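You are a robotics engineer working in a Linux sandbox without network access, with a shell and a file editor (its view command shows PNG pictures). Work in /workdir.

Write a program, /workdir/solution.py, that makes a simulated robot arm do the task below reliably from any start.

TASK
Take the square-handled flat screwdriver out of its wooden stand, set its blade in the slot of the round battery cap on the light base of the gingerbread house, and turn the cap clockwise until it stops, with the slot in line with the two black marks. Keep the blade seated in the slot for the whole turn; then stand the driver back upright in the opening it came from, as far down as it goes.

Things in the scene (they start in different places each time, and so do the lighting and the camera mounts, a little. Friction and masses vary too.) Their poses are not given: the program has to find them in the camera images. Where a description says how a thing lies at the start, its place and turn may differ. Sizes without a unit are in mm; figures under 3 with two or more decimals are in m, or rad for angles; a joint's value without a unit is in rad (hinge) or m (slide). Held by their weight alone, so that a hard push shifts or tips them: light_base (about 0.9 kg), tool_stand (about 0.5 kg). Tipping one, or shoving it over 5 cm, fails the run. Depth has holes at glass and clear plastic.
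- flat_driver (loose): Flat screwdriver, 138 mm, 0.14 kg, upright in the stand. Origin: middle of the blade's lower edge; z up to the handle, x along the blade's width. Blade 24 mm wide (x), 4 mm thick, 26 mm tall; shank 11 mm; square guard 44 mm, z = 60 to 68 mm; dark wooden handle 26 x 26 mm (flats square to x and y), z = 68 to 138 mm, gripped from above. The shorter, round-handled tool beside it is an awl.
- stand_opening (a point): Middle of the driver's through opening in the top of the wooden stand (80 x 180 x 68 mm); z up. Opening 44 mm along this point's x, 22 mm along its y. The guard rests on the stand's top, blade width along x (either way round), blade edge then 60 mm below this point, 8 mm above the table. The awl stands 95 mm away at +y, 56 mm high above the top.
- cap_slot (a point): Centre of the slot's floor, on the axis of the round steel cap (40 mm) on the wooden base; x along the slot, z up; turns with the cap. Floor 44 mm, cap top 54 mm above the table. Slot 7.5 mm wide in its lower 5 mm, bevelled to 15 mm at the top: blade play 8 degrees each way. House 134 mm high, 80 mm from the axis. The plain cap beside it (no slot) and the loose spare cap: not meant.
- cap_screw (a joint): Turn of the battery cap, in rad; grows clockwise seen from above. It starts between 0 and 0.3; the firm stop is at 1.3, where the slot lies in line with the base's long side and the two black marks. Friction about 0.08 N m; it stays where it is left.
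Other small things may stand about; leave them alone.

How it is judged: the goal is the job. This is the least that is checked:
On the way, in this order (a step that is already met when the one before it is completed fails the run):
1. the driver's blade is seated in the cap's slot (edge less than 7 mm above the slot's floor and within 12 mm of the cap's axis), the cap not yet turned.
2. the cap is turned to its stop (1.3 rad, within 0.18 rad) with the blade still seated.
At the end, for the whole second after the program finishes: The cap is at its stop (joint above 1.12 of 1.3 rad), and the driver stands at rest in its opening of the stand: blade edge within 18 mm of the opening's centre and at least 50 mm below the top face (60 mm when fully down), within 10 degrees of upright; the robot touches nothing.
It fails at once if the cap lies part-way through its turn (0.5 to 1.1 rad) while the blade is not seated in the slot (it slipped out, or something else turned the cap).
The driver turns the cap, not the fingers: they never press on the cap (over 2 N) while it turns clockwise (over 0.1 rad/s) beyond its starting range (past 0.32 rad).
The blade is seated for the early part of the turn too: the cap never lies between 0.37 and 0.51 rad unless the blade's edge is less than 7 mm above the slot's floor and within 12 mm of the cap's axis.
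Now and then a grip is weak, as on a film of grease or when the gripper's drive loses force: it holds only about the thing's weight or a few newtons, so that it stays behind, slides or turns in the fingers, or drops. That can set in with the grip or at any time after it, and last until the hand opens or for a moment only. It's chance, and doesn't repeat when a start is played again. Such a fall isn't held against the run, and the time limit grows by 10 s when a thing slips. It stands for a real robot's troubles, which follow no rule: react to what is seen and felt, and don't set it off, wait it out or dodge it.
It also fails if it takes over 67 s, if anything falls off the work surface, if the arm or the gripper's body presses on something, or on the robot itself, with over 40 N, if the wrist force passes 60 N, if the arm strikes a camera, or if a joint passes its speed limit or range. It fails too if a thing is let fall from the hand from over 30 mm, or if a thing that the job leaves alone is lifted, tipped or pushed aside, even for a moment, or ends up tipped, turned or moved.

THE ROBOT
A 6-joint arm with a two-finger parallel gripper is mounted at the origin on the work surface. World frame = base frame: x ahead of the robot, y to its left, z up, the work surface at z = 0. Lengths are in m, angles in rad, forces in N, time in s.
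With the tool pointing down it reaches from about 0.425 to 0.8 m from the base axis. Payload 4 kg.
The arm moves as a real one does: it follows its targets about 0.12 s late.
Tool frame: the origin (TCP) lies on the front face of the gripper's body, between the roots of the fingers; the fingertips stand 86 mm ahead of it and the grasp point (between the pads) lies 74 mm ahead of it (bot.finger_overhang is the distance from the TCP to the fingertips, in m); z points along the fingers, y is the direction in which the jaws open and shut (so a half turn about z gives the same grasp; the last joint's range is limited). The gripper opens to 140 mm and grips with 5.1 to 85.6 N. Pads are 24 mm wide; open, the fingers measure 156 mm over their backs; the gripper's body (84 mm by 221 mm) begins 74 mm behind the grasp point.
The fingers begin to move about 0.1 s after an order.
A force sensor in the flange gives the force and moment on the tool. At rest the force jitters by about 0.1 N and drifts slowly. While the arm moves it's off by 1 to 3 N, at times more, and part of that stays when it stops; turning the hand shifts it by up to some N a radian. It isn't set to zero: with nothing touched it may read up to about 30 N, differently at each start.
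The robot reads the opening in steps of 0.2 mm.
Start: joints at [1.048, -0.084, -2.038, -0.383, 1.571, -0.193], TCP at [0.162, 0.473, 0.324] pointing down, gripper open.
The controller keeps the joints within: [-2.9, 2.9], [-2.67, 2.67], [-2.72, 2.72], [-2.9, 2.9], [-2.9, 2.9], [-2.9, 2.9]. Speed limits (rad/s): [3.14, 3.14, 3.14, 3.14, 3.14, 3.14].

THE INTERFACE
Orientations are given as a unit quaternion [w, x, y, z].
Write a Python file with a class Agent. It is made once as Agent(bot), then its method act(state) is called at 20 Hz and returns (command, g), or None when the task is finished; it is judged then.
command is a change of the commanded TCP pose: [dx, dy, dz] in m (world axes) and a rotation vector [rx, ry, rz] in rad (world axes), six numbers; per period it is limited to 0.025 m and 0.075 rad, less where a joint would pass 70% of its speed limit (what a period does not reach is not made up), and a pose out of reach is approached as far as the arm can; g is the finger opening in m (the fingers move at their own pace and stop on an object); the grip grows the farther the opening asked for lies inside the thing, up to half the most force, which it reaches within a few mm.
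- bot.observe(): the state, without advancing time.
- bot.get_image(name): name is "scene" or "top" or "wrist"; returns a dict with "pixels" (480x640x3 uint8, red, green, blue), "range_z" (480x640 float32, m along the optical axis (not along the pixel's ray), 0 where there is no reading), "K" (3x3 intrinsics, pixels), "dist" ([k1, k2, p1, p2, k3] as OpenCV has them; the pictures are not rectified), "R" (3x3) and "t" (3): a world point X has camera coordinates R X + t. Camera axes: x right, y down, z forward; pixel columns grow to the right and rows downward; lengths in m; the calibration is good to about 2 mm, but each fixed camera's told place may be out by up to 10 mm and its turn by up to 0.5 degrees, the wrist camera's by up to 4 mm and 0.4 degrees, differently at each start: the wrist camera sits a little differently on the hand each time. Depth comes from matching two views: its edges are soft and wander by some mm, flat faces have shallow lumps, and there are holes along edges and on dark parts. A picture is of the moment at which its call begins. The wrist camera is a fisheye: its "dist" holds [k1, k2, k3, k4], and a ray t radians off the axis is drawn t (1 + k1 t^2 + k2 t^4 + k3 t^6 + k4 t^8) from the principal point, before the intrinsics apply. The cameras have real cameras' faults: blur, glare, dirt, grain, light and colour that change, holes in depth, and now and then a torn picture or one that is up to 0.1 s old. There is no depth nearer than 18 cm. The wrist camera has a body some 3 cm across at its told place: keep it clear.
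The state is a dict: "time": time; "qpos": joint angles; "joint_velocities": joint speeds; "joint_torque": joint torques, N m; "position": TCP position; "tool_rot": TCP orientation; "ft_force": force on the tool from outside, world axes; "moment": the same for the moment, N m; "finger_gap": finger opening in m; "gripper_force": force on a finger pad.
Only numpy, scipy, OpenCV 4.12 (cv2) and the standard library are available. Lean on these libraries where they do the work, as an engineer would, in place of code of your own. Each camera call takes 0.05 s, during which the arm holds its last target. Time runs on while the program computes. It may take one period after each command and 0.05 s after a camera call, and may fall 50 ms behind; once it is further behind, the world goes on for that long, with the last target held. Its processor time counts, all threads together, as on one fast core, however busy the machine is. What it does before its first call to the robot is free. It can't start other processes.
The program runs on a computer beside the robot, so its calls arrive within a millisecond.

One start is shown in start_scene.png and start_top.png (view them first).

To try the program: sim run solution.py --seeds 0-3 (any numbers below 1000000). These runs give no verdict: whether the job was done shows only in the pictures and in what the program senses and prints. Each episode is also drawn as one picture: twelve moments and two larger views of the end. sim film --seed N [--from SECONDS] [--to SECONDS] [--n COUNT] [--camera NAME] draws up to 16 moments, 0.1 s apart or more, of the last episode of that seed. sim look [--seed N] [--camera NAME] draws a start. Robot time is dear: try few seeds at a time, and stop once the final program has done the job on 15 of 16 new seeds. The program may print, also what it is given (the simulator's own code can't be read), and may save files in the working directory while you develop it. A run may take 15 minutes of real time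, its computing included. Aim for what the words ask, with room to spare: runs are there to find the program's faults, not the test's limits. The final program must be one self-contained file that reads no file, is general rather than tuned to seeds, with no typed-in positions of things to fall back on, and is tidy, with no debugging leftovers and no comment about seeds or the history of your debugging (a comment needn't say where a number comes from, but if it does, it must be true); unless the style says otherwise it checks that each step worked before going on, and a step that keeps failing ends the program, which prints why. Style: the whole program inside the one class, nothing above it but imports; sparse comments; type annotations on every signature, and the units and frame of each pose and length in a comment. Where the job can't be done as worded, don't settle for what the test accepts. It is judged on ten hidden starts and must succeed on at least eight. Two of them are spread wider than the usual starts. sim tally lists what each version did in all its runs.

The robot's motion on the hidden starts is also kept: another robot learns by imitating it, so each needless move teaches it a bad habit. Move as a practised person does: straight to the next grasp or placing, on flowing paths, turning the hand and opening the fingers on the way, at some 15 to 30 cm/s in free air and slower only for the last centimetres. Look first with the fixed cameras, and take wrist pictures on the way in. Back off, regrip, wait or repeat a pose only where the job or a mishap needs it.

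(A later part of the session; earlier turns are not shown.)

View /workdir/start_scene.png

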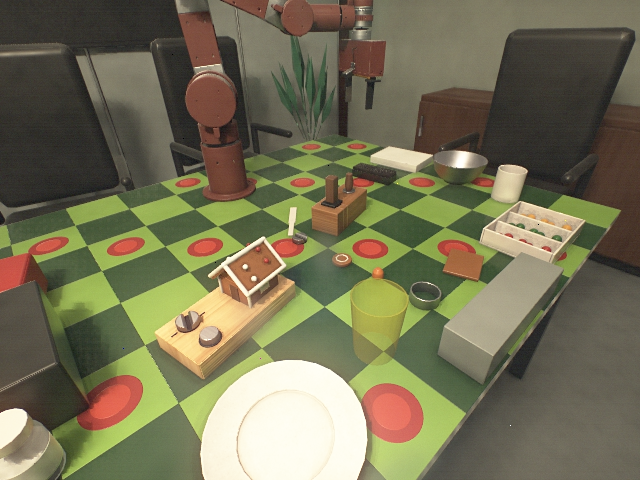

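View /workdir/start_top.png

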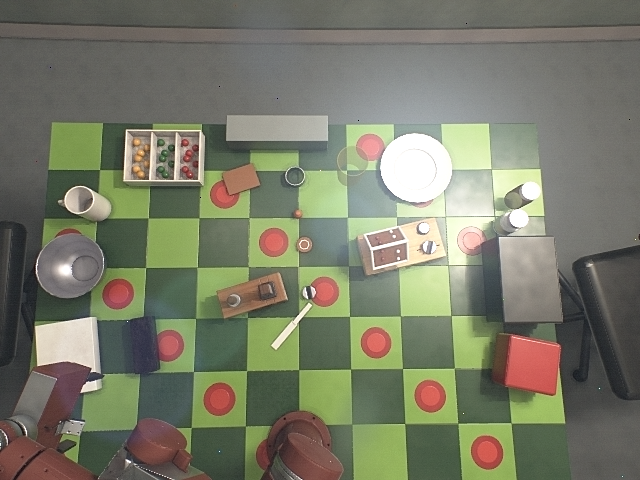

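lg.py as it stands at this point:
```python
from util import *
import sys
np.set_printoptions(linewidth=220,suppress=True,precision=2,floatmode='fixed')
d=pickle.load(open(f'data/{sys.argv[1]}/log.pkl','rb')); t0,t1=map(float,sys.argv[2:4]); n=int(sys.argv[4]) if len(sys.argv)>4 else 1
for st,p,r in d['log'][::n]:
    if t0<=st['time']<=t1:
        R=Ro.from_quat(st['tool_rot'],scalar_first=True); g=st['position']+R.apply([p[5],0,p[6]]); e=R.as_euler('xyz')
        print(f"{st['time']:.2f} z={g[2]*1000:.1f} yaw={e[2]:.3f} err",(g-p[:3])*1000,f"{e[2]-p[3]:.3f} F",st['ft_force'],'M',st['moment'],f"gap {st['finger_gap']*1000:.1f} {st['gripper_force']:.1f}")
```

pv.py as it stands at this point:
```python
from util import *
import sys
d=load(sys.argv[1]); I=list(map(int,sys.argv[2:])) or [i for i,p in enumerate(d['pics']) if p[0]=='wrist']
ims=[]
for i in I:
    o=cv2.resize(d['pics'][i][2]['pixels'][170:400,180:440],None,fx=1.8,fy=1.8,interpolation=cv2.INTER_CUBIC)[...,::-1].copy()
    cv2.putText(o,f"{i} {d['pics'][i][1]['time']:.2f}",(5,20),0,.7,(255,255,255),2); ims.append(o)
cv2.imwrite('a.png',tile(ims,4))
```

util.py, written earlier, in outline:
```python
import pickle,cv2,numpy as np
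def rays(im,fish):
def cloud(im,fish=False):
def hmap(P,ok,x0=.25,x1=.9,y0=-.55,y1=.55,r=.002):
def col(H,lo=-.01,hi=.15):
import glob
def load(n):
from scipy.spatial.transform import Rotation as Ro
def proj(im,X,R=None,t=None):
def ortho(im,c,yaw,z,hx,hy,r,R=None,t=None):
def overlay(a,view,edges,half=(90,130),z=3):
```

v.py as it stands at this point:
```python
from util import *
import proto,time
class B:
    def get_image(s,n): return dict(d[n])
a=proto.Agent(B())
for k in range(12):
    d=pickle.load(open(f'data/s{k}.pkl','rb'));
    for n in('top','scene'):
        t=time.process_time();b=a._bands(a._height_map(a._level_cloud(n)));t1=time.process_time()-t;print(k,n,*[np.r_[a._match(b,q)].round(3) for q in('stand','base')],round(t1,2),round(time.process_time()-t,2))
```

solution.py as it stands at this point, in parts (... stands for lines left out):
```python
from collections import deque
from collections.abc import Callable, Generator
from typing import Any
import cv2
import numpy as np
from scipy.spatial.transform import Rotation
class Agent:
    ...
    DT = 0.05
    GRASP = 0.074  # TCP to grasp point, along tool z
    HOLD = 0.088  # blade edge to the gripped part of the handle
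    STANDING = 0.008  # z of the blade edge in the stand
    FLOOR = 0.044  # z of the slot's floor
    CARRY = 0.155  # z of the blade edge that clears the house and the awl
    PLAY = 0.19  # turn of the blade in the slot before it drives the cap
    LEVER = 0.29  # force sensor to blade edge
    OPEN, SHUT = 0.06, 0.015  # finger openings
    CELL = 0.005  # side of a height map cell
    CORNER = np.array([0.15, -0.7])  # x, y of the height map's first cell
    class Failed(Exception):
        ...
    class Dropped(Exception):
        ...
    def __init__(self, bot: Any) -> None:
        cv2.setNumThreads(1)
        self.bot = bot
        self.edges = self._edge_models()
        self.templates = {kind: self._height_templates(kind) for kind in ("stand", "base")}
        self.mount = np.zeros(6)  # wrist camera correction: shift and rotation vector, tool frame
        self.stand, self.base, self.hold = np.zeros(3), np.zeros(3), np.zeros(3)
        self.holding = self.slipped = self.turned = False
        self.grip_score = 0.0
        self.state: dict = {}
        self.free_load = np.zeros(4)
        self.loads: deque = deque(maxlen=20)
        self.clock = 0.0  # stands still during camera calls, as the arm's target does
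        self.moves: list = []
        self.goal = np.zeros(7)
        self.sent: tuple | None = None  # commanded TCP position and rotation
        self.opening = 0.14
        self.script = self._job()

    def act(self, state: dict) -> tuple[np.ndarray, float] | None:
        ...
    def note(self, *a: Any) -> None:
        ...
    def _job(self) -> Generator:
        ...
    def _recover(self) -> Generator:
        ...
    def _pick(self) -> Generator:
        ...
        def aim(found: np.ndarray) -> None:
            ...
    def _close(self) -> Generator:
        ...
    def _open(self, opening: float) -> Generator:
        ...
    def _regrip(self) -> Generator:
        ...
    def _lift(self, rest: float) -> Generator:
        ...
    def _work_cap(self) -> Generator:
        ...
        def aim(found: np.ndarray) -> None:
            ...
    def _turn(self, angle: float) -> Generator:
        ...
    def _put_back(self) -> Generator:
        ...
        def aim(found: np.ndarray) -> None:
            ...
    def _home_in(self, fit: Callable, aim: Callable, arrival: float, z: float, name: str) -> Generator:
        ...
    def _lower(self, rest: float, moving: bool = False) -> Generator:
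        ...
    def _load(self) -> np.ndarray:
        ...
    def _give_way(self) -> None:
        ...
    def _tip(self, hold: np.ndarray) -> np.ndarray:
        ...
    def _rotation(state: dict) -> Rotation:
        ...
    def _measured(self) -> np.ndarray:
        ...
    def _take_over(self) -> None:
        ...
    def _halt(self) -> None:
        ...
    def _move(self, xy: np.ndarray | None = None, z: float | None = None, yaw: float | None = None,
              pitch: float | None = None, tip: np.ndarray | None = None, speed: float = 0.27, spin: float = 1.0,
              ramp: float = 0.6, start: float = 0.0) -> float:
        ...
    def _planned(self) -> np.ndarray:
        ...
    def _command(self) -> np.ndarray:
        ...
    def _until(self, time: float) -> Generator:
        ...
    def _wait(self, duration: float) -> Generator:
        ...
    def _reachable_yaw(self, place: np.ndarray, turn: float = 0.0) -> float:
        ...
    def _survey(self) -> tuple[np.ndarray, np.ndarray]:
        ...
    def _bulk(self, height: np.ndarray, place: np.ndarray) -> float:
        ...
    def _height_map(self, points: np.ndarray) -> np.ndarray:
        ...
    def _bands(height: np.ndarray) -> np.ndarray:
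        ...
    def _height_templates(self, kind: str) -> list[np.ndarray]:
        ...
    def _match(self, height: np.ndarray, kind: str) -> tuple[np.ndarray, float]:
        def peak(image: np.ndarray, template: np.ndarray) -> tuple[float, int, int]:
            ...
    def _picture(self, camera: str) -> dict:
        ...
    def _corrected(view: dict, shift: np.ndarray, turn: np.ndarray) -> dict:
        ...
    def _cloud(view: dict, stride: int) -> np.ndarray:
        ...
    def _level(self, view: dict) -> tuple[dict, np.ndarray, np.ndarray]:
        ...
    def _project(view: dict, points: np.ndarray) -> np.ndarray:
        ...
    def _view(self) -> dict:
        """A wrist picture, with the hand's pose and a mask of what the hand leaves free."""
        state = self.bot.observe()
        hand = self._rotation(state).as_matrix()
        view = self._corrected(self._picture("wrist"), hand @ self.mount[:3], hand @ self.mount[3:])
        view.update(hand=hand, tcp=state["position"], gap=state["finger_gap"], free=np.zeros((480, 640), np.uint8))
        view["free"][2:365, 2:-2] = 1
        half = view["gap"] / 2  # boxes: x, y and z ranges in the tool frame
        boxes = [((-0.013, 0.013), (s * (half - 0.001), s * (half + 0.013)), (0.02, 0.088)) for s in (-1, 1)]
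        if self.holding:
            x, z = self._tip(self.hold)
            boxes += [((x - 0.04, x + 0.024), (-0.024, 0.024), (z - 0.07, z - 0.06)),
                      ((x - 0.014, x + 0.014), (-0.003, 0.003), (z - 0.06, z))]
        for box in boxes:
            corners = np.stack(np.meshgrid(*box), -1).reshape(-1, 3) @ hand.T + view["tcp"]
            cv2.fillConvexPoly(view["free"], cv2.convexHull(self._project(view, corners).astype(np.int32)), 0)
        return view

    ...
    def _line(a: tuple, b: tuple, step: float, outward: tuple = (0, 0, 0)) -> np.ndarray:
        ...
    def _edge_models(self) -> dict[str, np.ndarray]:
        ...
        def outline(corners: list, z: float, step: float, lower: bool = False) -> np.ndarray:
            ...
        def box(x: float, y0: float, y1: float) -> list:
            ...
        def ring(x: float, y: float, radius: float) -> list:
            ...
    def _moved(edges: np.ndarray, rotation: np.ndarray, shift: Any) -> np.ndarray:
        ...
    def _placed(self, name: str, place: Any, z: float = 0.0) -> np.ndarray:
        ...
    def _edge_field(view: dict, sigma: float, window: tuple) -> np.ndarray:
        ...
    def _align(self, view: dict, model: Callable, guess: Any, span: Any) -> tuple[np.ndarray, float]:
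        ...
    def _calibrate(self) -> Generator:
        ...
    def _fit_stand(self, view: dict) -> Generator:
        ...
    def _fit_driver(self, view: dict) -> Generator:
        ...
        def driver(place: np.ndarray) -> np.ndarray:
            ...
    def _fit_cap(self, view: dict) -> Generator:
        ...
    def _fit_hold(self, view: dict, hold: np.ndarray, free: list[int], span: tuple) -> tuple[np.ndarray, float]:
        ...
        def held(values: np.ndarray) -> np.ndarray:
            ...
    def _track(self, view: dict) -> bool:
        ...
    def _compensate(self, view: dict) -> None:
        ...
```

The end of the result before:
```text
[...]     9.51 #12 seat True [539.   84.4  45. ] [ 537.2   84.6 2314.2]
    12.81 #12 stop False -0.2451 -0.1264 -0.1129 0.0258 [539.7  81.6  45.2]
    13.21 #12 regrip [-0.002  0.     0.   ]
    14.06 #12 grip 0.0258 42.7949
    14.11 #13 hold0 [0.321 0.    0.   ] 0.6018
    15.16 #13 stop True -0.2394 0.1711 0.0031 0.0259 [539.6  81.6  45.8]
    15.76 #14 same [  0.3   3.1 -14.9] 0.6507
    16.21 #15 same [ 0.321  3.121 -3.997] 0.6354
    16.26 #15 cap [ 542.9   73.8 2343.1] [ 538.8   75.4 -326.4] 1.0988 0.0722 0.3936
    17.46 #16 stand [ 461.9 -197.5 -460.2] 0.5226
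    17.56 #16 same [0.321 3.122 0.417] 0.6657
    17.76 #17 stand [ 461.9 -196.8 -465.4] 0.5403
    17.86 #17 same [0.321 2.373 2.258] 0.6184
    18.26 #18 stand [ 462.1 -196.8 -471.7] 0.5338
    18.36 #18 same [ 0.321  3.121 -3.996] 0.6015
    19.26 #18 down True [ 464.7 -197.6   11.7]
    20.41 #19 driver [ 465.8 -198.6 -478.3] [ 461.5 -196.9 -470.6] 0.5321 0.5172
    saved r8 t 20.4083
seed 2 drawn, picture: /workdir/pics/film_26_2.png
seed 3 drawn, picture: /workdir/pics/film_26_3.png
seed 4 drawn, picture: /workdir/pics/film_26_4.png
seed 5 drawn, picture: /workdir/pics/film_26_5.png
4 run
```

```bash
cd /workdir; python3 lg.py r5 5.2 9.9 2; echo; python3 lg.py r8 9 15.6 2; python3 pv.py r5 6 7 8 9 10 11 12 20; mv a.png b.png; python3 pv.py r8 6 8 11 12 13 14 15 19
```

View /workdir/b.png

View /workdir/a.png

```text
5.20 z=9.3 yaw=-0.345 err [ 0.96 -0.27  1.29] -0.000 F [ 3.74 -2.85 -0.11] M [-0.08 -0.04 -0.01] gap 35.9 0.0
5.30 z=9.2 yaw=-0.345 err [ 0.00  0.00 -0.30] 0.000 F [ 3.03 -2.19  1.59] M [0.03 0.10 0.00] gap 25.8 42.6
5.45 z=9.2 yaw=-0.345 err [ 0.04 -0.04 -5.25] -0.000 F [ 4.20 -2.68  2.61] M [-0.14 -0.13  0.00] gap 25.8 42.6
5.55 z=9.6 yaw=-0.345 err [ -1.67   1.17 -11.80] -0.000 F [ 4.22 -2.96 -3.24] M [-0.06 -0.03 -0.00] gap 25.8 42.6
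5.65 z=15.8 yaw=-0.345 err [ -1.39   1.01 -12.66] -0.000 F [ 4.11 -2.59 -1.43] M [-0.07 -0.04 -0.00] gap 25.8 42.6
5.75 z=24.3 yaw=-0.345 err [  0.05  -0.02 -11.39] -0.000 F [ 4.32 -2.41 -0.93] M [-0.08 -0.07 -0.00] gap 25.8 42.6
5.90 z=33.2 yaw=-0.345 err [  0.54  -0.26 -12.50] -0.000 F [ 3.39 -2.61 -1.78] M [-0.10 -0.09 -0.00] gap 25.8 42.6
6.00 z=38.4 yaw=-0.345 err [ -1.16   1.17 -25.08] -0.000 F [ 2.68 -2.36 -3.41] M [-0.03 -0.04  0.01] gap 25.8 42.6
6.10 z=50.5 yaw=-0.345 err [ -1.62   1.33 -36.72] -0.000 F [ 4.01 -3.44 -3.17] M [-0.08 -0.05 -0.01] gap 25.8 42.6
6.20 z=70.5 yaw=-0.345 err [ -1.41   1.27 -40.64] -0.000 F [ 2.93 -4.05 -2.42] M [-0.08 -0.03 -0.00] gap 25.8 42.6
6.30 z=95.2 yaw=-0.345 err [ -0.52  -0.40 -39.36] -0.000 F [ 3.22 -2.40 -1.38] M [-0.08 -0.07 -0.00] gap 25.8 42.6
6.45 z=130.3 yaw=-0.345 err [  0.37  -5.68 -20.05] 0.000 F [ 4.52 -3.24  1.75] M [-0.08 -0.10  0.00] gap 25.9 15.9
6.55 z=141.3 yaw=-0.346 err [ -3.83 -13.67 -13.61] -0.001 F [ 2.44 -3.36 -3.07] M [-0.14  0.05 -0.01] gap 25.9 12.8
6.65 z=152.4 yaw=-0.347 err [ -5.53 -24.84  -2.58] -0.001 F [ 3.73 -3.17 -0.47] M [-0.21 -0.03 -0.00] gap 25.8 42.8
6.75 z=155.4 yaw=-0.347 err [ -7.66 -34.44   0.37] -0.001 F [ 4.48 -3.08 -0.61] M [-0.17 -0.03  0.00] gap 25.8 42.8
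6.85 z=154.9 yaw=-0.347 err [ -9.70 -40.33  -0.12] -0.001 F [ 3.22 -3.67 -2.43] M [-0.15 -0.03 -0.00] gap 25.8 42.8
6.95 z=154.9 yaw=-0.347 err [-10.13 -42.42  -0.07] -0.000 F [ 3.50 -2.78 -2.17] M [-0.12 -0.03 -0.01] gap 25.8 42.8
7.05 z=155.0 yaw=-0.346 err [-10.15 -42.71   0.01] 0.000 F [ 4.64 -3.03 -1.28] M [-0.09 -0.05 -0.01] gap 25.8 42.8
7.15 z=155.0 yaw=-0.346 err [-10.51 -42.64  -0.03] 0.001 F [ 4.99 -3.09 -3.23] M [-0.11 -0.02 -0.01] gap 25.8 42.8
7.25 z=154.6 yaw=-0.347 err [-11.14 -42.38  -0.37] 0.001 F [ 3.87 -2.98 -1.67] M [-0.10 -0.03 -0.00] gap 25.8 42.8
7.35 z=154.6 yaw=-0.347 err [-11.23 -42.40  -0.39] 0.001 F [ 3.18 -2.99 -1.23] M [-0.07 -0.05 -0.01] gap 25.8 42.8
7.45 z=154.6 yaw=-0.347 err [-11.26 -42.49  -0.37] 0.001 F [ 3.59 -2.68 -1.10] M [-0.08 -0.05 -0.01] gap 25.8 42.8
7.55 z=154.5 yaw=-0.347 err [-11.37 -42.56  -0.47] 0.001 F [ 4.21 -3.64 -2.60] M [-0.08 -0.05 -0.01] gap 25.8 42.8
7.65 z=154.5 yaw=-0.348 err [-11.43 -42.67  -0.51] 0.001 F [ 2.96 -3.72 -1.17] M [-0.08 -0.05 -0.01] gap 25.8 42.8
7.75 z=154.4 yaw=-0.348 err [-11.53 -42.74  -0.62] 0.001 F [ 3.05 -3.08 -1.59] M [-0.08 -0.05 -0.00] gap 25.8 42.8
7.85 z=154.3 yaw=-0.349 err [-11.60 -42.86  -0.73] 0.001 F [ 2.91 -5.13 -0.85] M [-0.08 -0.06 -0.00] gap 25.8 42.8
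8.00 z=153.7 yaw=-0.349 err [-10.73 -37.88  -1.25] 0.002 F [ 2.30 -5.76 -1.57] M [-0.34  0.02 -0.00] gap 25.8 42.8
8.10 z=154.3 yaw=-0.350 err [-10.24 -38.00  -0.68] 0.001 F [ 3.79 -2.65 -1.02] M [-0.02 -0.04 -0.01] gap 25.8 42.8
8.20 z=154.3 yaw=-0.350 err [ -8.27 -30.97  -0.69] 0.001 F [ 2.51 -3.70 -1.68] M [-0.05 -0.08 -0.01] gap 25.8 42.8
8.35 z=153.5 yaw=-0.349 err [ -5.73 -16.92  -1.40] 0.002 F [ 3.70 -3.82 -1.48] M [-0.14 -0.01 -0.01] gap 25.8 42.8
8.45 z=154.5 yaw=-0.350 err [ -3.95 -10.44   2.57] 0.003 F [ 3.71 -2.25 -1.15] M [ 0.04 -0.05 -0.01] gap 25.8 42.8
8.55 z=154.1 yaw=-0.351 err [-2.98 -4.56 11.72] 0.005 F [ 4.07 -2.87 -0.96] M [-0.04 -0.05 -0.01] gap 25.8 42.8
8.65 z=149.3 yaw=-0.354 err [-1.28 -1.37 22.94] 0.004 F [ 3.79 -1.93  0.14] M [-0.03 -0.04 -0.01] gap 25.8 42.8
8.80 z=130.0 yaw=-0.359 err [-0.42 -0.58 22.54] -0.000 F [ 3.11 -2.56 -3.10] M [-0.07 -0.04 -0.01] gap 25.8 42.8
8.90 z=119.6 yaw=-0.359 err [ 1.29  0.07 31.04] 0.002 F [ 4.27 -3.19  0.48] M [-0.03 -0.09  0.00] gap 25.8 42.8
9.00 z=101.9 yaw=-0.361 err [ 1.62 -0.13 30.67] 0.012 F [ 4.94 -3.85 -1.13] M [-0.10 -0.06 -0.00] gap 25.8 42.8
9.10 z=82.0 yaw=-0.367 err [ 0.13 -0.32 22.12] 0.017 F [ 5.04 -2.32 -2.03] M [-0.06 -0.04  0.00] gap 25.8 42.8
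9.20 z=66.3 yaw=-0.378 err [-0.50 -0.57 11.29] 0.008 F [ 3.80 -2.81 -1.95] M [-0.07 -0.06 -0.00] gap 25.8 42.8
9.30 z=57.0 yaw=-0.385 err [-0.90 -0.66  4.19] 0.001 F [ 3.20 -3.28 -1.77] M [-0.09 -0.05 -0.00] gap 25.8 42.8
9.40 z=54.4 yaw=-0.387 err [ 0.33 -0.23  3.44] -0.000 F [ 3.33 -2.99 -1.32] M [-0.07 -0.06 -0.01] gap 25.8 42.8
9.50 z=53.4 yaw=-0.387 err [1.14 0.13 4.21] -0.000 F [ 3.82 -3.36 -0.50] M [-0.07 -0.05 -0.01] gap 25.8 42.8
9.60 z=51.4 yaw=-0.386 err [0.88 0.24 4.06] -0.000 F [ 3.40 -3.04 -0.79] M [-0.08 -0.04 -0.01] gap 25.8 42.8
9.70 z=51.1 yaw=-0.386 err [ 0.00  0.00 -0.23] 0.000 F [-0.19 -4.43  7.88] M [-0.52  1.03  0.02] gap 25.8 42.8
9.85 z=51.1 yaw=-0.386 err [ 1.17 -0.31 -5.54] 0.000 F [-1.70 -5.68 12.79] M [-0.90  1.56  0.04] gap 25.8 42.8

9.01 z=52.4 yaw=-0.828 err [ 1.02 -0.03  4.15] -0.000 F [  6.47 -13.62  -2.82] M [-0.93 -0.38 -0.36] gap 25.8 42.8
9.11 z=50.3 yaw=-0.828 err [0.70 0.08 3.86] -0.000 F [  6.51 -12.85  -2.63] M [-0.91 -0.39 -0.37] gap 25.8 42.8
9.21 z=48.3 yaw=-0.827 err [0.52 0.13 3.64] -0.000 F [  6.70 -13.23  -2.74] M [-0.91 -0.40 -0.38] gap 25.8 42.8
9.31 z=46.3 yaw=-0.827 err [0.39 0.15 3.46] 0.000 F [  6.70 -13.26  -2.44] M [-0.91 -0.40 -0.38] gap 25.8 42.8
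9.41 z=45.2 yaw=-0.827 err [1.06 0.14 4.10] 0.000 F [  6.77 -13.37  -1.91] M [-0.92 -0.40 -0.38] gap 25.8 42.8
9.56 z=45.0 yaw=-0.827 err [ 1.82 -0.38 -0.09] 0.007 F [  1.62 -14.67  12.84] M [-1.23  1.21 -0.30] gap 25.8 42.8
9.66 z=45.1 yaw=-0.830 err [ 1.63 -0.24  0.08] 0.044 F [  6.67 -14.58   2.12] M [-1.18 -0.37 -0.36] gap 25.8 42.8
9.76 z=45.1 yaw=-0.851 err [0.67 0.19 0.09] 0.096 F [  7.11 -13.61   0.23] M [-1.03 -0.46 -0.38] gap 25.8 42.8
9.86 z=45.1 yaw=-0.904 err [ 0.47 -0.04  0.07] 0.123 F [  5.54 -14.49   0.95] M [-1.21  0.02 -0.38] gap 25.8 42.8
9.96 z=45.1 yaw=-0.976 err [ 0.63 -0.23  0.08] 0.131 F [  3.93 -15.15   0.61] M [-1.45  0.32 -0.35] gap 25.8 42.8
10.06 z=45.1 yaw=-1.054 err [ 0.60 -0.04  0.08] 0.133 F [  5.49 -16.31   0.69] M [-1.47  0.05 -0.38] gap 25.8 42.8
10.16 z=45.1 yaw=-1.134 err [0.41 0.04 0.10] 0.133 F [  5.85 -15.63  -0.31] M [-1.41 -0.23 -0.42] gap 25.8 42.8
10.26 z=45.1 yaw=-1.214 err [0.26 0.10 0.10] 0.133 F [  5.79 -16.69  -0.98] M [-1.37 -0.20 -0.44] gap 25.8 42.8
10.36 z=45.1 yaw=-1.294 err [0.21 0.11 0.09] 0.133 F [  4.42 -15.80   0.52] M [-1.35  0.09 -0.47] gap 25.8 42.8
10.46 z=45.1 yaw=-1.374 err [0.26 0.18 0.08] 0.134 F [  3.29 -15.38   1.16] M [-1.32  0.43 -0.48] gap 25.8 42.8
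10.56 z=45.1 yaw=-1.454 err [0.29 0.26 0.06] 0.134 F [  2.67 -16.45   2.13] M [-1.34  0.56 -0.52] gap 25.8 42.8
10.66 z=45.1 yaw=-1.534 err [0.25 0.35 0.06] 0.134 F [  3.05 -16.13   1.27] M [-1.30  0.50 -0.54] gap 25.8 42.8
10.76 z=45.1 yaw=-1.614 err [0.17 0.39 0.08] 0.134 F [  3.79 -15.64   1.34] M [-1.24  0.45 -0.55] gap 25.8 42.8
10.86 z=45.1 yaw=-1.693 err [0.08 0.46 0.06] 0.133 F [  2.68 -16.00   1.45] M [-1.19  0.53 -0.56] gap 25.8 42.8
10.96 z=45.1 yaw=-1.773 err [0.05 0.56 0.05] 0.114 F [  2.22 -15.93   2.82] M [-1.19  0.69 -0.58] gap 25.8 42.8
11.06 z=45.1 yaw=-1.844 err [0.04 0.67 0.05] 0.078 F [  2.27 -16.31   2.83] M [-1.15  0.78 -0.59] gap 25.8 42.8
11.16 z=45.1 yaw=-1.894 err [0.01 0.79 0.04] 0.049 F [  2.02 -16.20   2.36] M [-1.13  0.76 -0.60] gap 25.8 42.8
11.26 z=45.1 yaw=-1.925 err [-0.03  0.89  0.05] 0.038 F [  1.59 -16.00   2.07] M [-1.09  0.68 -0.60] gap 25.8 42.8
11.36 z=45.1 yaw=-1.948 err [-0.10  0.94  0.07] 0.035 F [  2.31 -15.84   1.20] M [-0.99  0.56 -0.60] gap 25.8 42.8
11.46 z=45.1 yaw=-1.969 err [-0.20  0.95  0.06] 0.034 F [  1.90 -15.62   1.28] M [-0.86  0.52 -0.59] gap 25.8 42.8
11.56 z=45.1 yaw=-1.989 err [-0.20  0.92  0.08] 0.034 F [  1.92 -15.12   1.04] M [-0.74  0.56 -0.55] gap 25.8 42.8
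11.66 z=45.1 yaw=-2.009 err [-0.20  0.86  0.08] 0.034 F [  1.61 -14.91   1.40] M [-0.69  0.63 -0.44] gap 25.8 42.8
11.76 z=45.1 yaw=-2.029 err [-0.23  0.75  0.09] 0.034 F [  2.04 -15.40  -0.36] M [-0.73  0.36 -0.39] gap 25.8 42.8
11.86 z=45.1 yaw=-2.050 err [-0.36  0.47  0.10] 0.033 F [  2.47 -15.91  -0.63] M [-0.78  0.21 -0.46] gap 25.8 42.8
11.96 z=45.2 yaw=-2.070 err [-0.51  0.28  0.12] 0.033 F [  2.66 -15.35  -0.80] M [-0.79  0.20 -0.43] gap 25.8 42.8
12.06 z=45.1 yaw=-2.090 err [-0.71  0.29  0.10] 0.033 F [  2.80 -14.96  -0.70] M [-0.78  0.24 -0.41] gap 25.8 42.8
12.16 z=45.2 yaw=-2.110 err [-0.81  0.29  0.12] 0.033 F [  2.71 -15.65  -1.75] M [-0.78  0.23 -0.44] gap 25.8 42.8
12.26 z=45.2 yaw=-2.130 err [-0.80  0.25  0.14] 0.033 F [  2.68 -15.27  -2.77] M [-0.81  0.23 -0.45] gap 25.8 42.8
12.36 z=45.2 yaw=-2.150 err [-0.66  0.26  0.15] 0.033 F [  2.33 -15.48  -3.43] M [-0.81  0.27 -0.44] gap 25.8 42.8
12.46 z=45.2 yaw=-2.170 err [-0.60  0.28  0.13] 0.033 F [  2.51 -15.47  -3.69] M [-0.81  0.24 -0.44] gap 25.8 42.8
12.56 z=45.2 yaw=-2.190 err [-0.58  0.33  0.13] 0.033 F [  1.92 -15.48  -4.11] M [-0.80  0.25 -0.44] gap 25.8 42.8
12.66 z=45.2 yaw=-2.210 err [-0.55  0.34  0.15] 0.027 F [  2.29 -15.92  -3.70] M [-0.80  0.23 -0.44] gap 25.8 42.8
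12.76 z=45.2 yaw=-2.228 err [-0.55  0.36  0.17] 0.010 F [  2.40 -15.34  -4.01] M [-0.79  0.22 -0.47] gap 25.8 42.8
12.86 z=45.2 yaw=-2.236 err [ 0.13 -0.06 -0.00] -0.021 F [  1.72 -15.57  -4.03] M [-0.77  0.27 -0.46] gap 25.8 42.8
12.96 z=45.2 yaw=-2.228 err [ 0.11 -0.05 -0.00] -0.071 F [  2.22 -16.04  -4.35] M [-0.81  0.16 -0.53] gap 25.8 42.8
13.06 z=45.2 yaw=-2.190 err [ 0.12 -0.16  0.06] -0.052 F [  2.11 -15.54  -3.68] M [-0.88  0.24 -0.64] gap 25.8 42.8
13.16 z=45.4 yaw=-2.155 err [ 0.28 -0.39  0.25] -0.016 F [  2.65 -15.89  -4.07] M [-0.99  0.05 -0.67] gap 25.8 42.8
13.26 z=45.5 yaw=-2.143 err [ 0.31 -0.43  0.29] -0.005 F [  3.00 -16.26  -3.68] M [-1.03 -0.04 -0.67] gap 25.8 42.8
13.36 z=45.8 yaw=-2.140 err [ 0.64 -0.49  0.59] -0.002 F [  3.50 -16.41  -2.07] M [-1.06 -0.11 -0.67] gap 30.0 0.0
13.46 z=45.8 yaw=-2.139 err [ 0.41 -0.80  0.62] -0.001 F [  3.39 -16.59  -2.02] M [-1.07 -0.09 -0.68] gap 33.5 0.0
13.56 z=45.9 yaw=-2.139 err [-0.13 -1.73  0.74] -0.001 F [  3.50 -16.59  -1.75] M [-1.08 -0.11 -0.68] gap 33.9 0.0
13.66 z=46.0 yaw=-2.139 err [-0.22 -1.49  0.83] -0.000 F [  3.36 -16.94  -2.19] M [-1.09 -0.08 -0.68] gap 34.0 0.0
13.76 z=46.4 yaw=-2.138 err [ 0.53 -0.49  1.17] -0.000 F [  3.72 -16.89  -1.91] M [-1.07 -0.12 -0.68] gap 34.0 0.0
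13.86 z=45.9 yaw=-2.138 err [ 0.25 -0.12  0.70] -0.000 F [  3.47 -16.76  -2.26] M [-1.08 -0.12 -0.69] gap 34.0 0.0
13.96 z=45.7 yaw=-2.138 err [ 0.13 -0.01  0.50] -0.000 F [  3.67 -16.73  -1.87] M [-1.08 -0.12 -0.68] gap 29.1 0.0
14.06 z=45.7 yaw=-2.138 err [0.00 0.00 0.00] 0.000 F [  3.40 -16.92  -1.19] M [-1.10 -0.04 -0.68] gap 25.8 42.8
14.21 z=45.7 yaw=-2.138 err [-0.02  0.02 -0.01] 0.000 F [  3.37 -16.86  -1.05] M [-1.13 -0.08 -0.70] gap 25.8 42.8
14.31 z=45.7 yaw=-2.138 err [-0.05  0.02 -0.01] -0.000 F [  3.93 -17.10  -1.83] M [-1.15 -0.19 -0.69] gap 25.8 42.8
14.41 z=45.7 yaw=-2.138 err [-0.06  0.05 -0.01] -0.000 F [  3.90 -16.96  -1.70] M [-1.15 -0.19 -0.69] gap 25.8 42.8
14.51 z=45.7 yaw=-2.138 err [-0.09  0.11 -0.01] 0.001 F [  3.80 -16.97  -2.01] M [-1.15 -0.19 -0.69] gap 25.9 9.2
14.61 z=45.7 yaw=-2.138 err [-0.10  0.11 -0.02] 0.015 F [  3.82 -16.90  -1.81] M [-1.14 -0.19 -0.69] gap 25.9 9.0
14.71 z=45.7 yaw=-2.145 err [-0.12  0.20 -0.02] 0.028 F [  3.70 -16.79  -1.32] M [-1.13 -0.14 -0.68] gap 25.9 9.0
14.81 z=45.7 yaw=-2.161 err [-0.17  0.24 -0.02] 0.032 F [  3.07 -17.28  -1.88] M [-1.10 -0.14 -0.69] gap 25.9 9.0
14.91 z=45.7 yaw=-2.180 err [-0.19  0.20  0.01] 0.033 F [  3.50 -16.90  -2.47] M [-1.14 -0.22 -0.67] gap 25.9 9.0
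15.01 z=45.8 yaw=-2.200 err [-0.20  0.18  0.06] 0.032 F [  3.60 -16.59  -2.06] M [-1.15 -0.20 -0.62] gap 25.9 9.0
15.11 z=45.8 yaw=-2.219 err [-0.19  0.23  0.11] 0.019 F [  2.93 -16.73  -2.68] M [-1.12 -0.15 -0.54] gap 25.9 9.0
15.21 z=45.9 yaw=-2.232 err [0.02 0.08 0.02] -0.023 F [  2.38 -16.73  -2.41] M [-1.06 -0.02 -0.51] gap 25.9 9.0
15.31 z=46.0 yaw=-2.223 err [-0.03  0.14  0.14] -0.072 F [  2.87 -16.97  -3.13] M [-1.09 -0.08 -0.55] gap 25.9 9.0
15.41 z=46.2 yaw=-2.184 err [ 0.05  0.24 -1.73] -0.052 F [  3.08 -16.85  -2.77] M [-1.06 -0.06 -0.66] gap 25.9 9.0
15.51 z=46.4 yaw=-2.148 err [-0.37  0.14 -8.21] -0.016 F [  3.54 -16.81  -3.81] M [-1.09 -0.16 -0.67] gap 25.9 9.0
```

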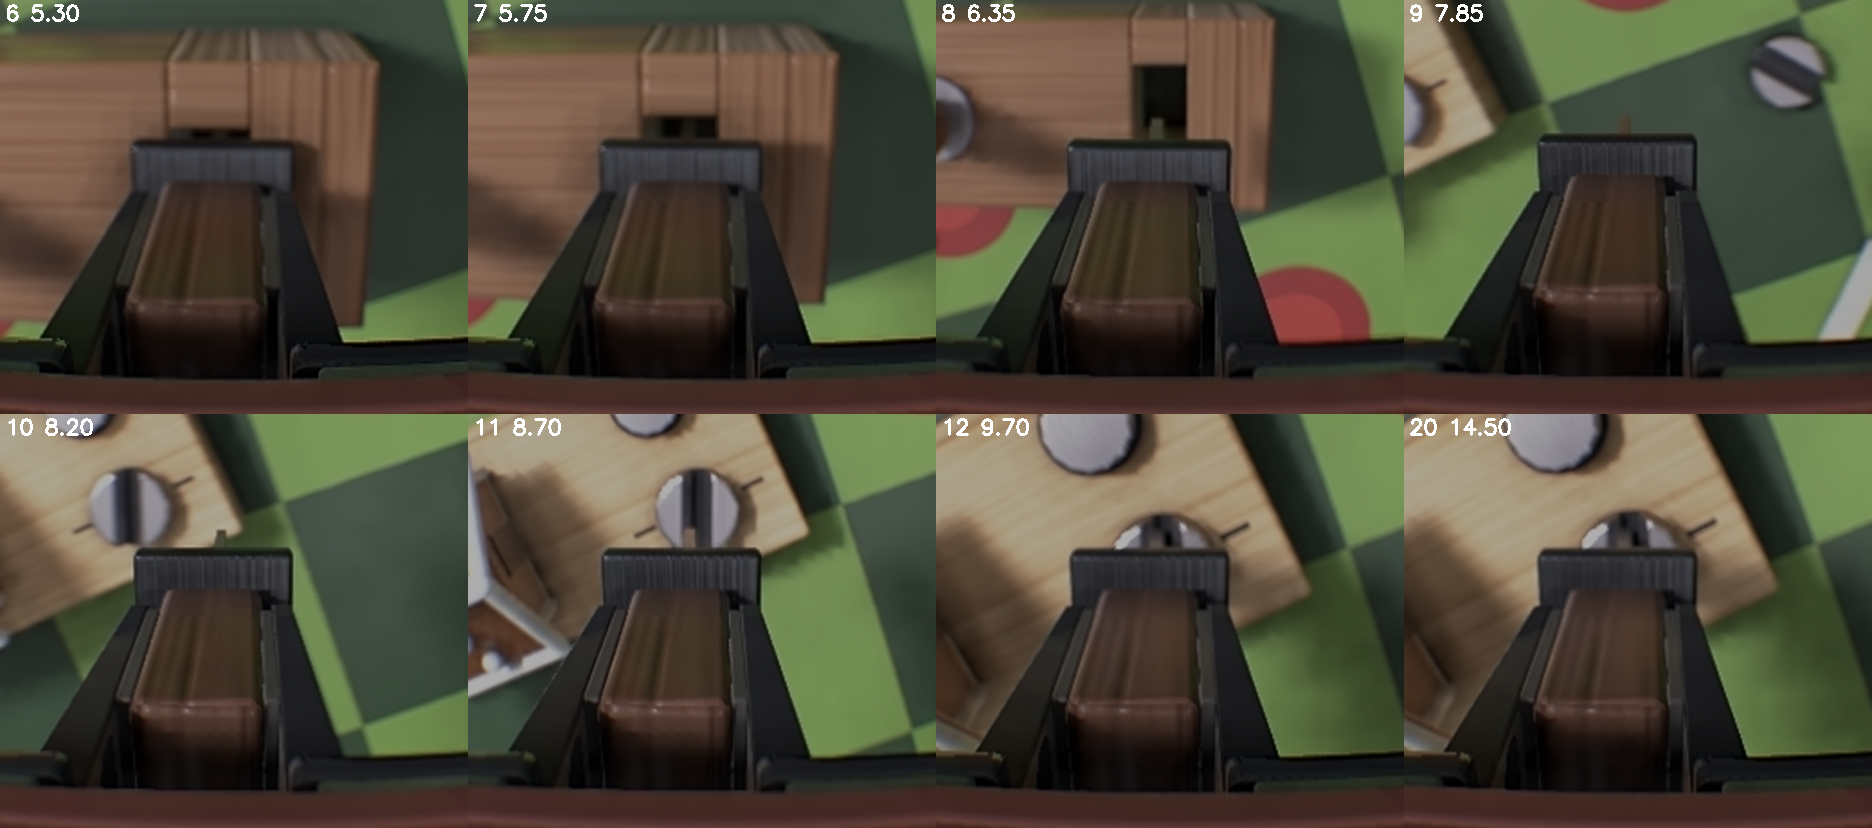

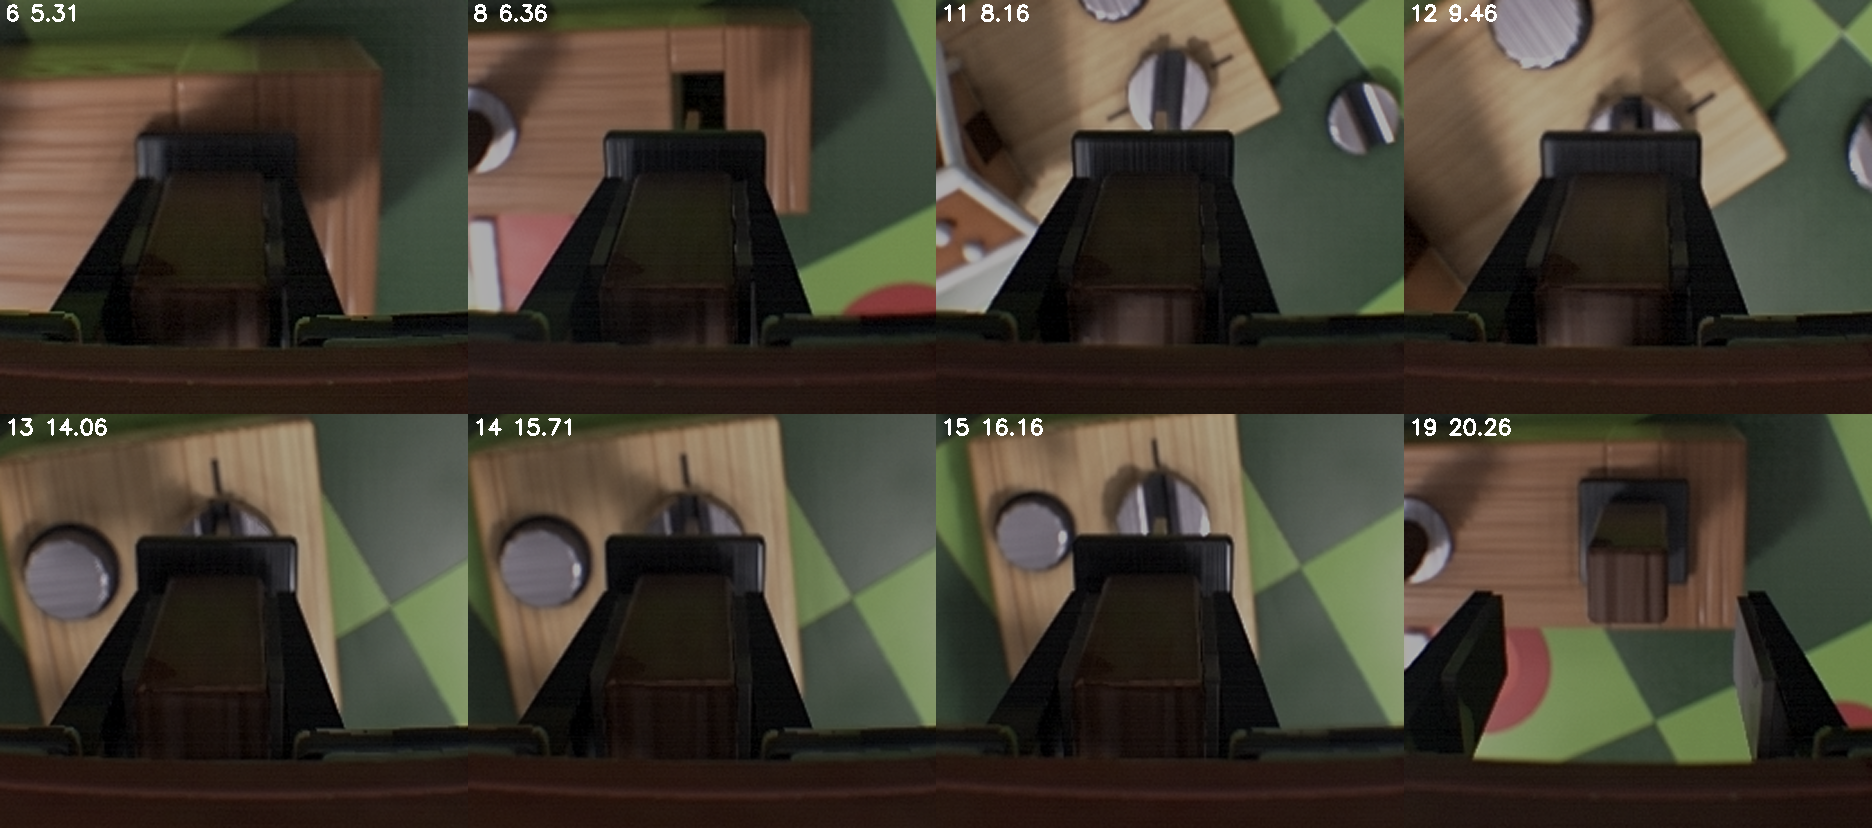

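```bash
cd /workdir; cat >> util.py <<'E'
class Replay:
    def __init__(s,d): s.d=d; s.i=0
    def observe(s): return s.d['pics'][s.i][1]
    def get_image(s,n): return s.d['pics'][s.i][2]
def agent(n):
    import solution
    d=load(n); b=Replay(d); a=solution.Agent(b); a.mount=d['mount']; return a,b,d
def drain(g):
    try:
        while True: next(g)
    except StopIteration as e: return e.value
E
cat > v.py <<'E'
from util import *
ims=[]
for n,I in (('r6',(6,8,11)),('r8',(6,8,12)),('r7',(7,9,13))):
  a,b,d=agent(n)
  for i in I:
    b.i=i; v=a._view()
    e=a._moved(a._moved(a.edges['held'],np.diag([1,-1,-1]),(-.001,0,.162)),v['hand'],v['tcp'])
    v['pixels']=(255*(v['pixels']/255.)**.6).astype(np.uint8)
    ims.append(overlay(a,v,e,(65,60),5))
cv2.imwrite('a.png',tile(ims,3))
E
python3 v.py
```

View /workdir/a.png

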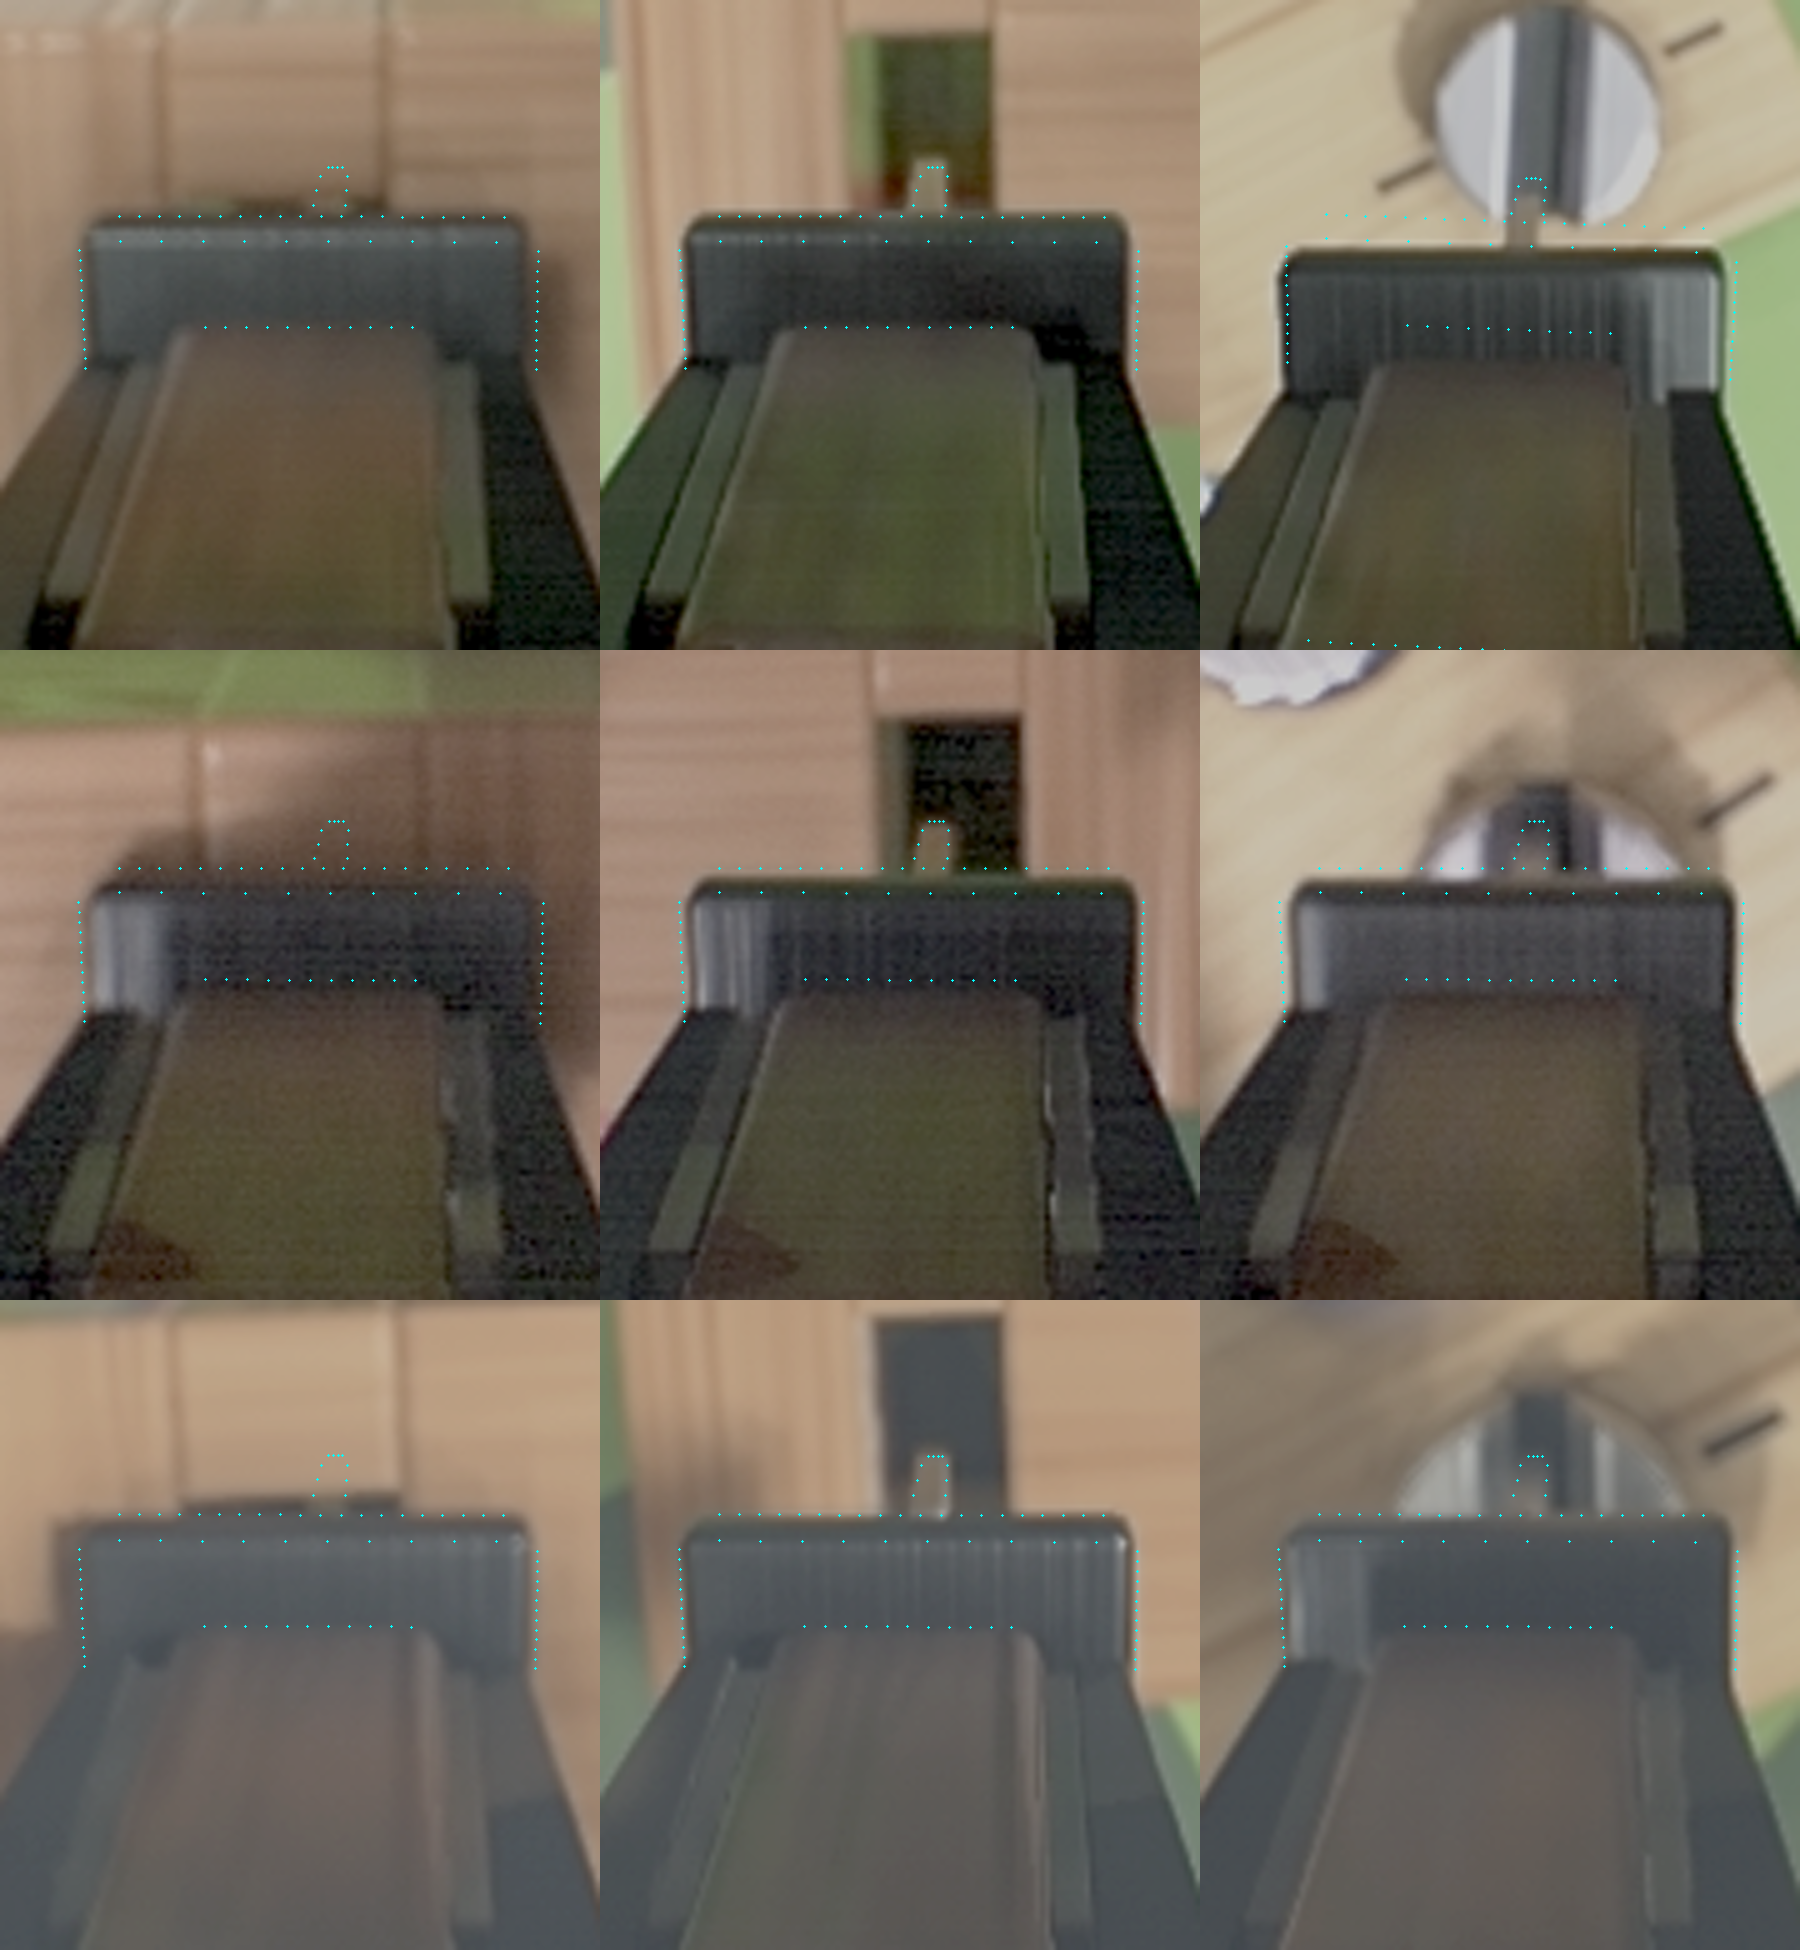

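```bash
cd /workdir; python3 - <<'E'
s=open('solution.py').read()
def rep(a,b):
    global s
    assert s.count(a)>=1,a
    s=s.replace(a,b)
i=s.index('        state = self.bot.observe()\n        hand = self._rotation(state).as_matrix()'); j=s.index('        view["free"][2:365')
s=s[:i]+'''        state, view = self.bot.observe(), self._picture("wrist")
        if self.lens is None:
            hand = self._rotation(state).as_matrix()
            self.lens = view["R"] @ hand, (view["eye"] - state["position"]) @ hand
        hand = view["R"].T @ self.lens[0]  # from the picture's own pose, as it may be older than the state
        tcp = view["eye"] - hand @ self.lens[1]
        view = self._corrected(view, hand @ self.mount[:3], hand @ self.mount[3:])
        view.update(hand=hand, tcp=tcp, gap=state["finger_gap"], free=np.zeros((480, 640), np.uint8))
'''+s[j:]
rep('''        self.mount = np.zeros(6)''','''        self.lens: tuple | None = None  # told rotation and position of the wrist camera in the tool frame
        self.mount = np.zeros(6)''')
open('solution.py','w').write(s)
E
sed -i "s/a.mount=d\['mount'\]; return/a.mount=d['mount']; b.i=[p[0] for p in d['pics']].index('wrist'); a._view(); return/" util.py
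cat > v.py <<'E'
from util import *
np.set_printoptions(linewidth=220,suppress=True,precision=2)
# profile of edge strength against offset, per feature, relative to the guard's silhouette
for n in ('r3','r4','r5','r6','r7','r8'):
  a,b,d=agent(n); L=a._line
  F={'inner':(L((21.5,-19,68),(21.5,19,68),1),0),'hbot':(L((13,-10,68),(13,10,68),1),0),'htop':(L((12.6,-10,137.6),(12.6,10,137.6),1),0),'sideL':(L((20,22,67.5),(9,22,67.5),1),1),'sideR':(L((20,-22,67.5),(9,-22,67.5),1),1),'tip':(L((12,-1.2,0),(12,1.2,0),.3),0)}
  out=[]
  for i,p in enumerate(d['pics']):
    if p[0]!='wrist' or p[1]['finger_gap']>.027 or (n=='r5' and i>8) or (n=='r8' and i>12): continue
    b.i=i; v=a._view(); v['free'][:]=1
    def fit(e,ax,x0,sp):
        return a._align(v,lambda q:a._moved(a._moved(e,np.diag([1,-1,-1]),np.array([x0,0,.163])+np.eye(3)[ax]*q[0]),v['hand'],v['tcp']),[0],[sp])
    x,s=fit(L((22,-19,60.5),(22,19,60.5),1),0,-.0015,.0025); x=x[0]-.0015
    r=[fit(e,ax,x+(-.0007 if k=='inner' else 0),.0005 if k=='inner' else .0015) for k,(e,ax) in F.items()]
    out.append([x*1000,s]+[q[0][0]*1000 for q in r]+[q[1] for q in r])
  out=np.array(out);print(n,np.median(out,0),'\n  ',out.std(0))
E
python3 v.py
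```

```text
r3 [-2.19  0.72  1.02 -0.33 -0.4  -0.12 -0.38  0.    0.3   0.31  0.41  0.73  0.8   0.  ] 
   [0.25 0.12 0.84 0.95 1.12 0.15 0.16 0.   0.08 0.1  0.08 0.1  0.11 0.  ]
r4 [-2.77  0.75  1.02 -0.53  1.15  0.12 -0.57  0.    0.38  0.33  0.55  0.61  0.83  0.  ] 
   [0.27 0.1  0.58 0.81 0.78 0.23 0.18 0.   0.1  0.13 0.04 0.16 0.1  0.  ]
r5 [-3.62  0.75  0.14  2.35 -1.14  0.12 -1.31  0.    0.1   0.54  0.48  0.65  0.58  0.  ] 
   [0.06 0.01 0.1  0.07 1.5  0.06 0.49 0.   0.01 0.03 0.02 0.01 0.13 0.  ]
r6 [-0.9   0.76  0.77 -0.43 -1.08  0.12 -0.6   0.    0.57  0.38  0.45  0.84  0.81  0.  ] 
   [0.24 0.09 0.5  0.38 1.75 0.08 0.2  0.   0.08 0.1  0.06 0.07 0.09 0.  ]
r7 [-1.5   0.7   1.09 -0.41 -0.8   0.14 -0.27  0.    0.25  0.36  0.24  0.67  0.83  0.  ] 
   [0.4  0.1  0.86 0.39 1.37 1.09 0.06 0.   0.1  0.05 0.07 0.12 0.06 0.  ]
r8 [-2.51  0.8   0.77 -0.13 -0.12  0.24 -0.38  0.    0.58  0.45  0.48  0.71  0.87  0.  ] 
   [0.34 0.14 0.5  0.75 1.01 0.22 0.13 0.   0.15 0.1  0.07 0.09 0.14 0.  ]
```

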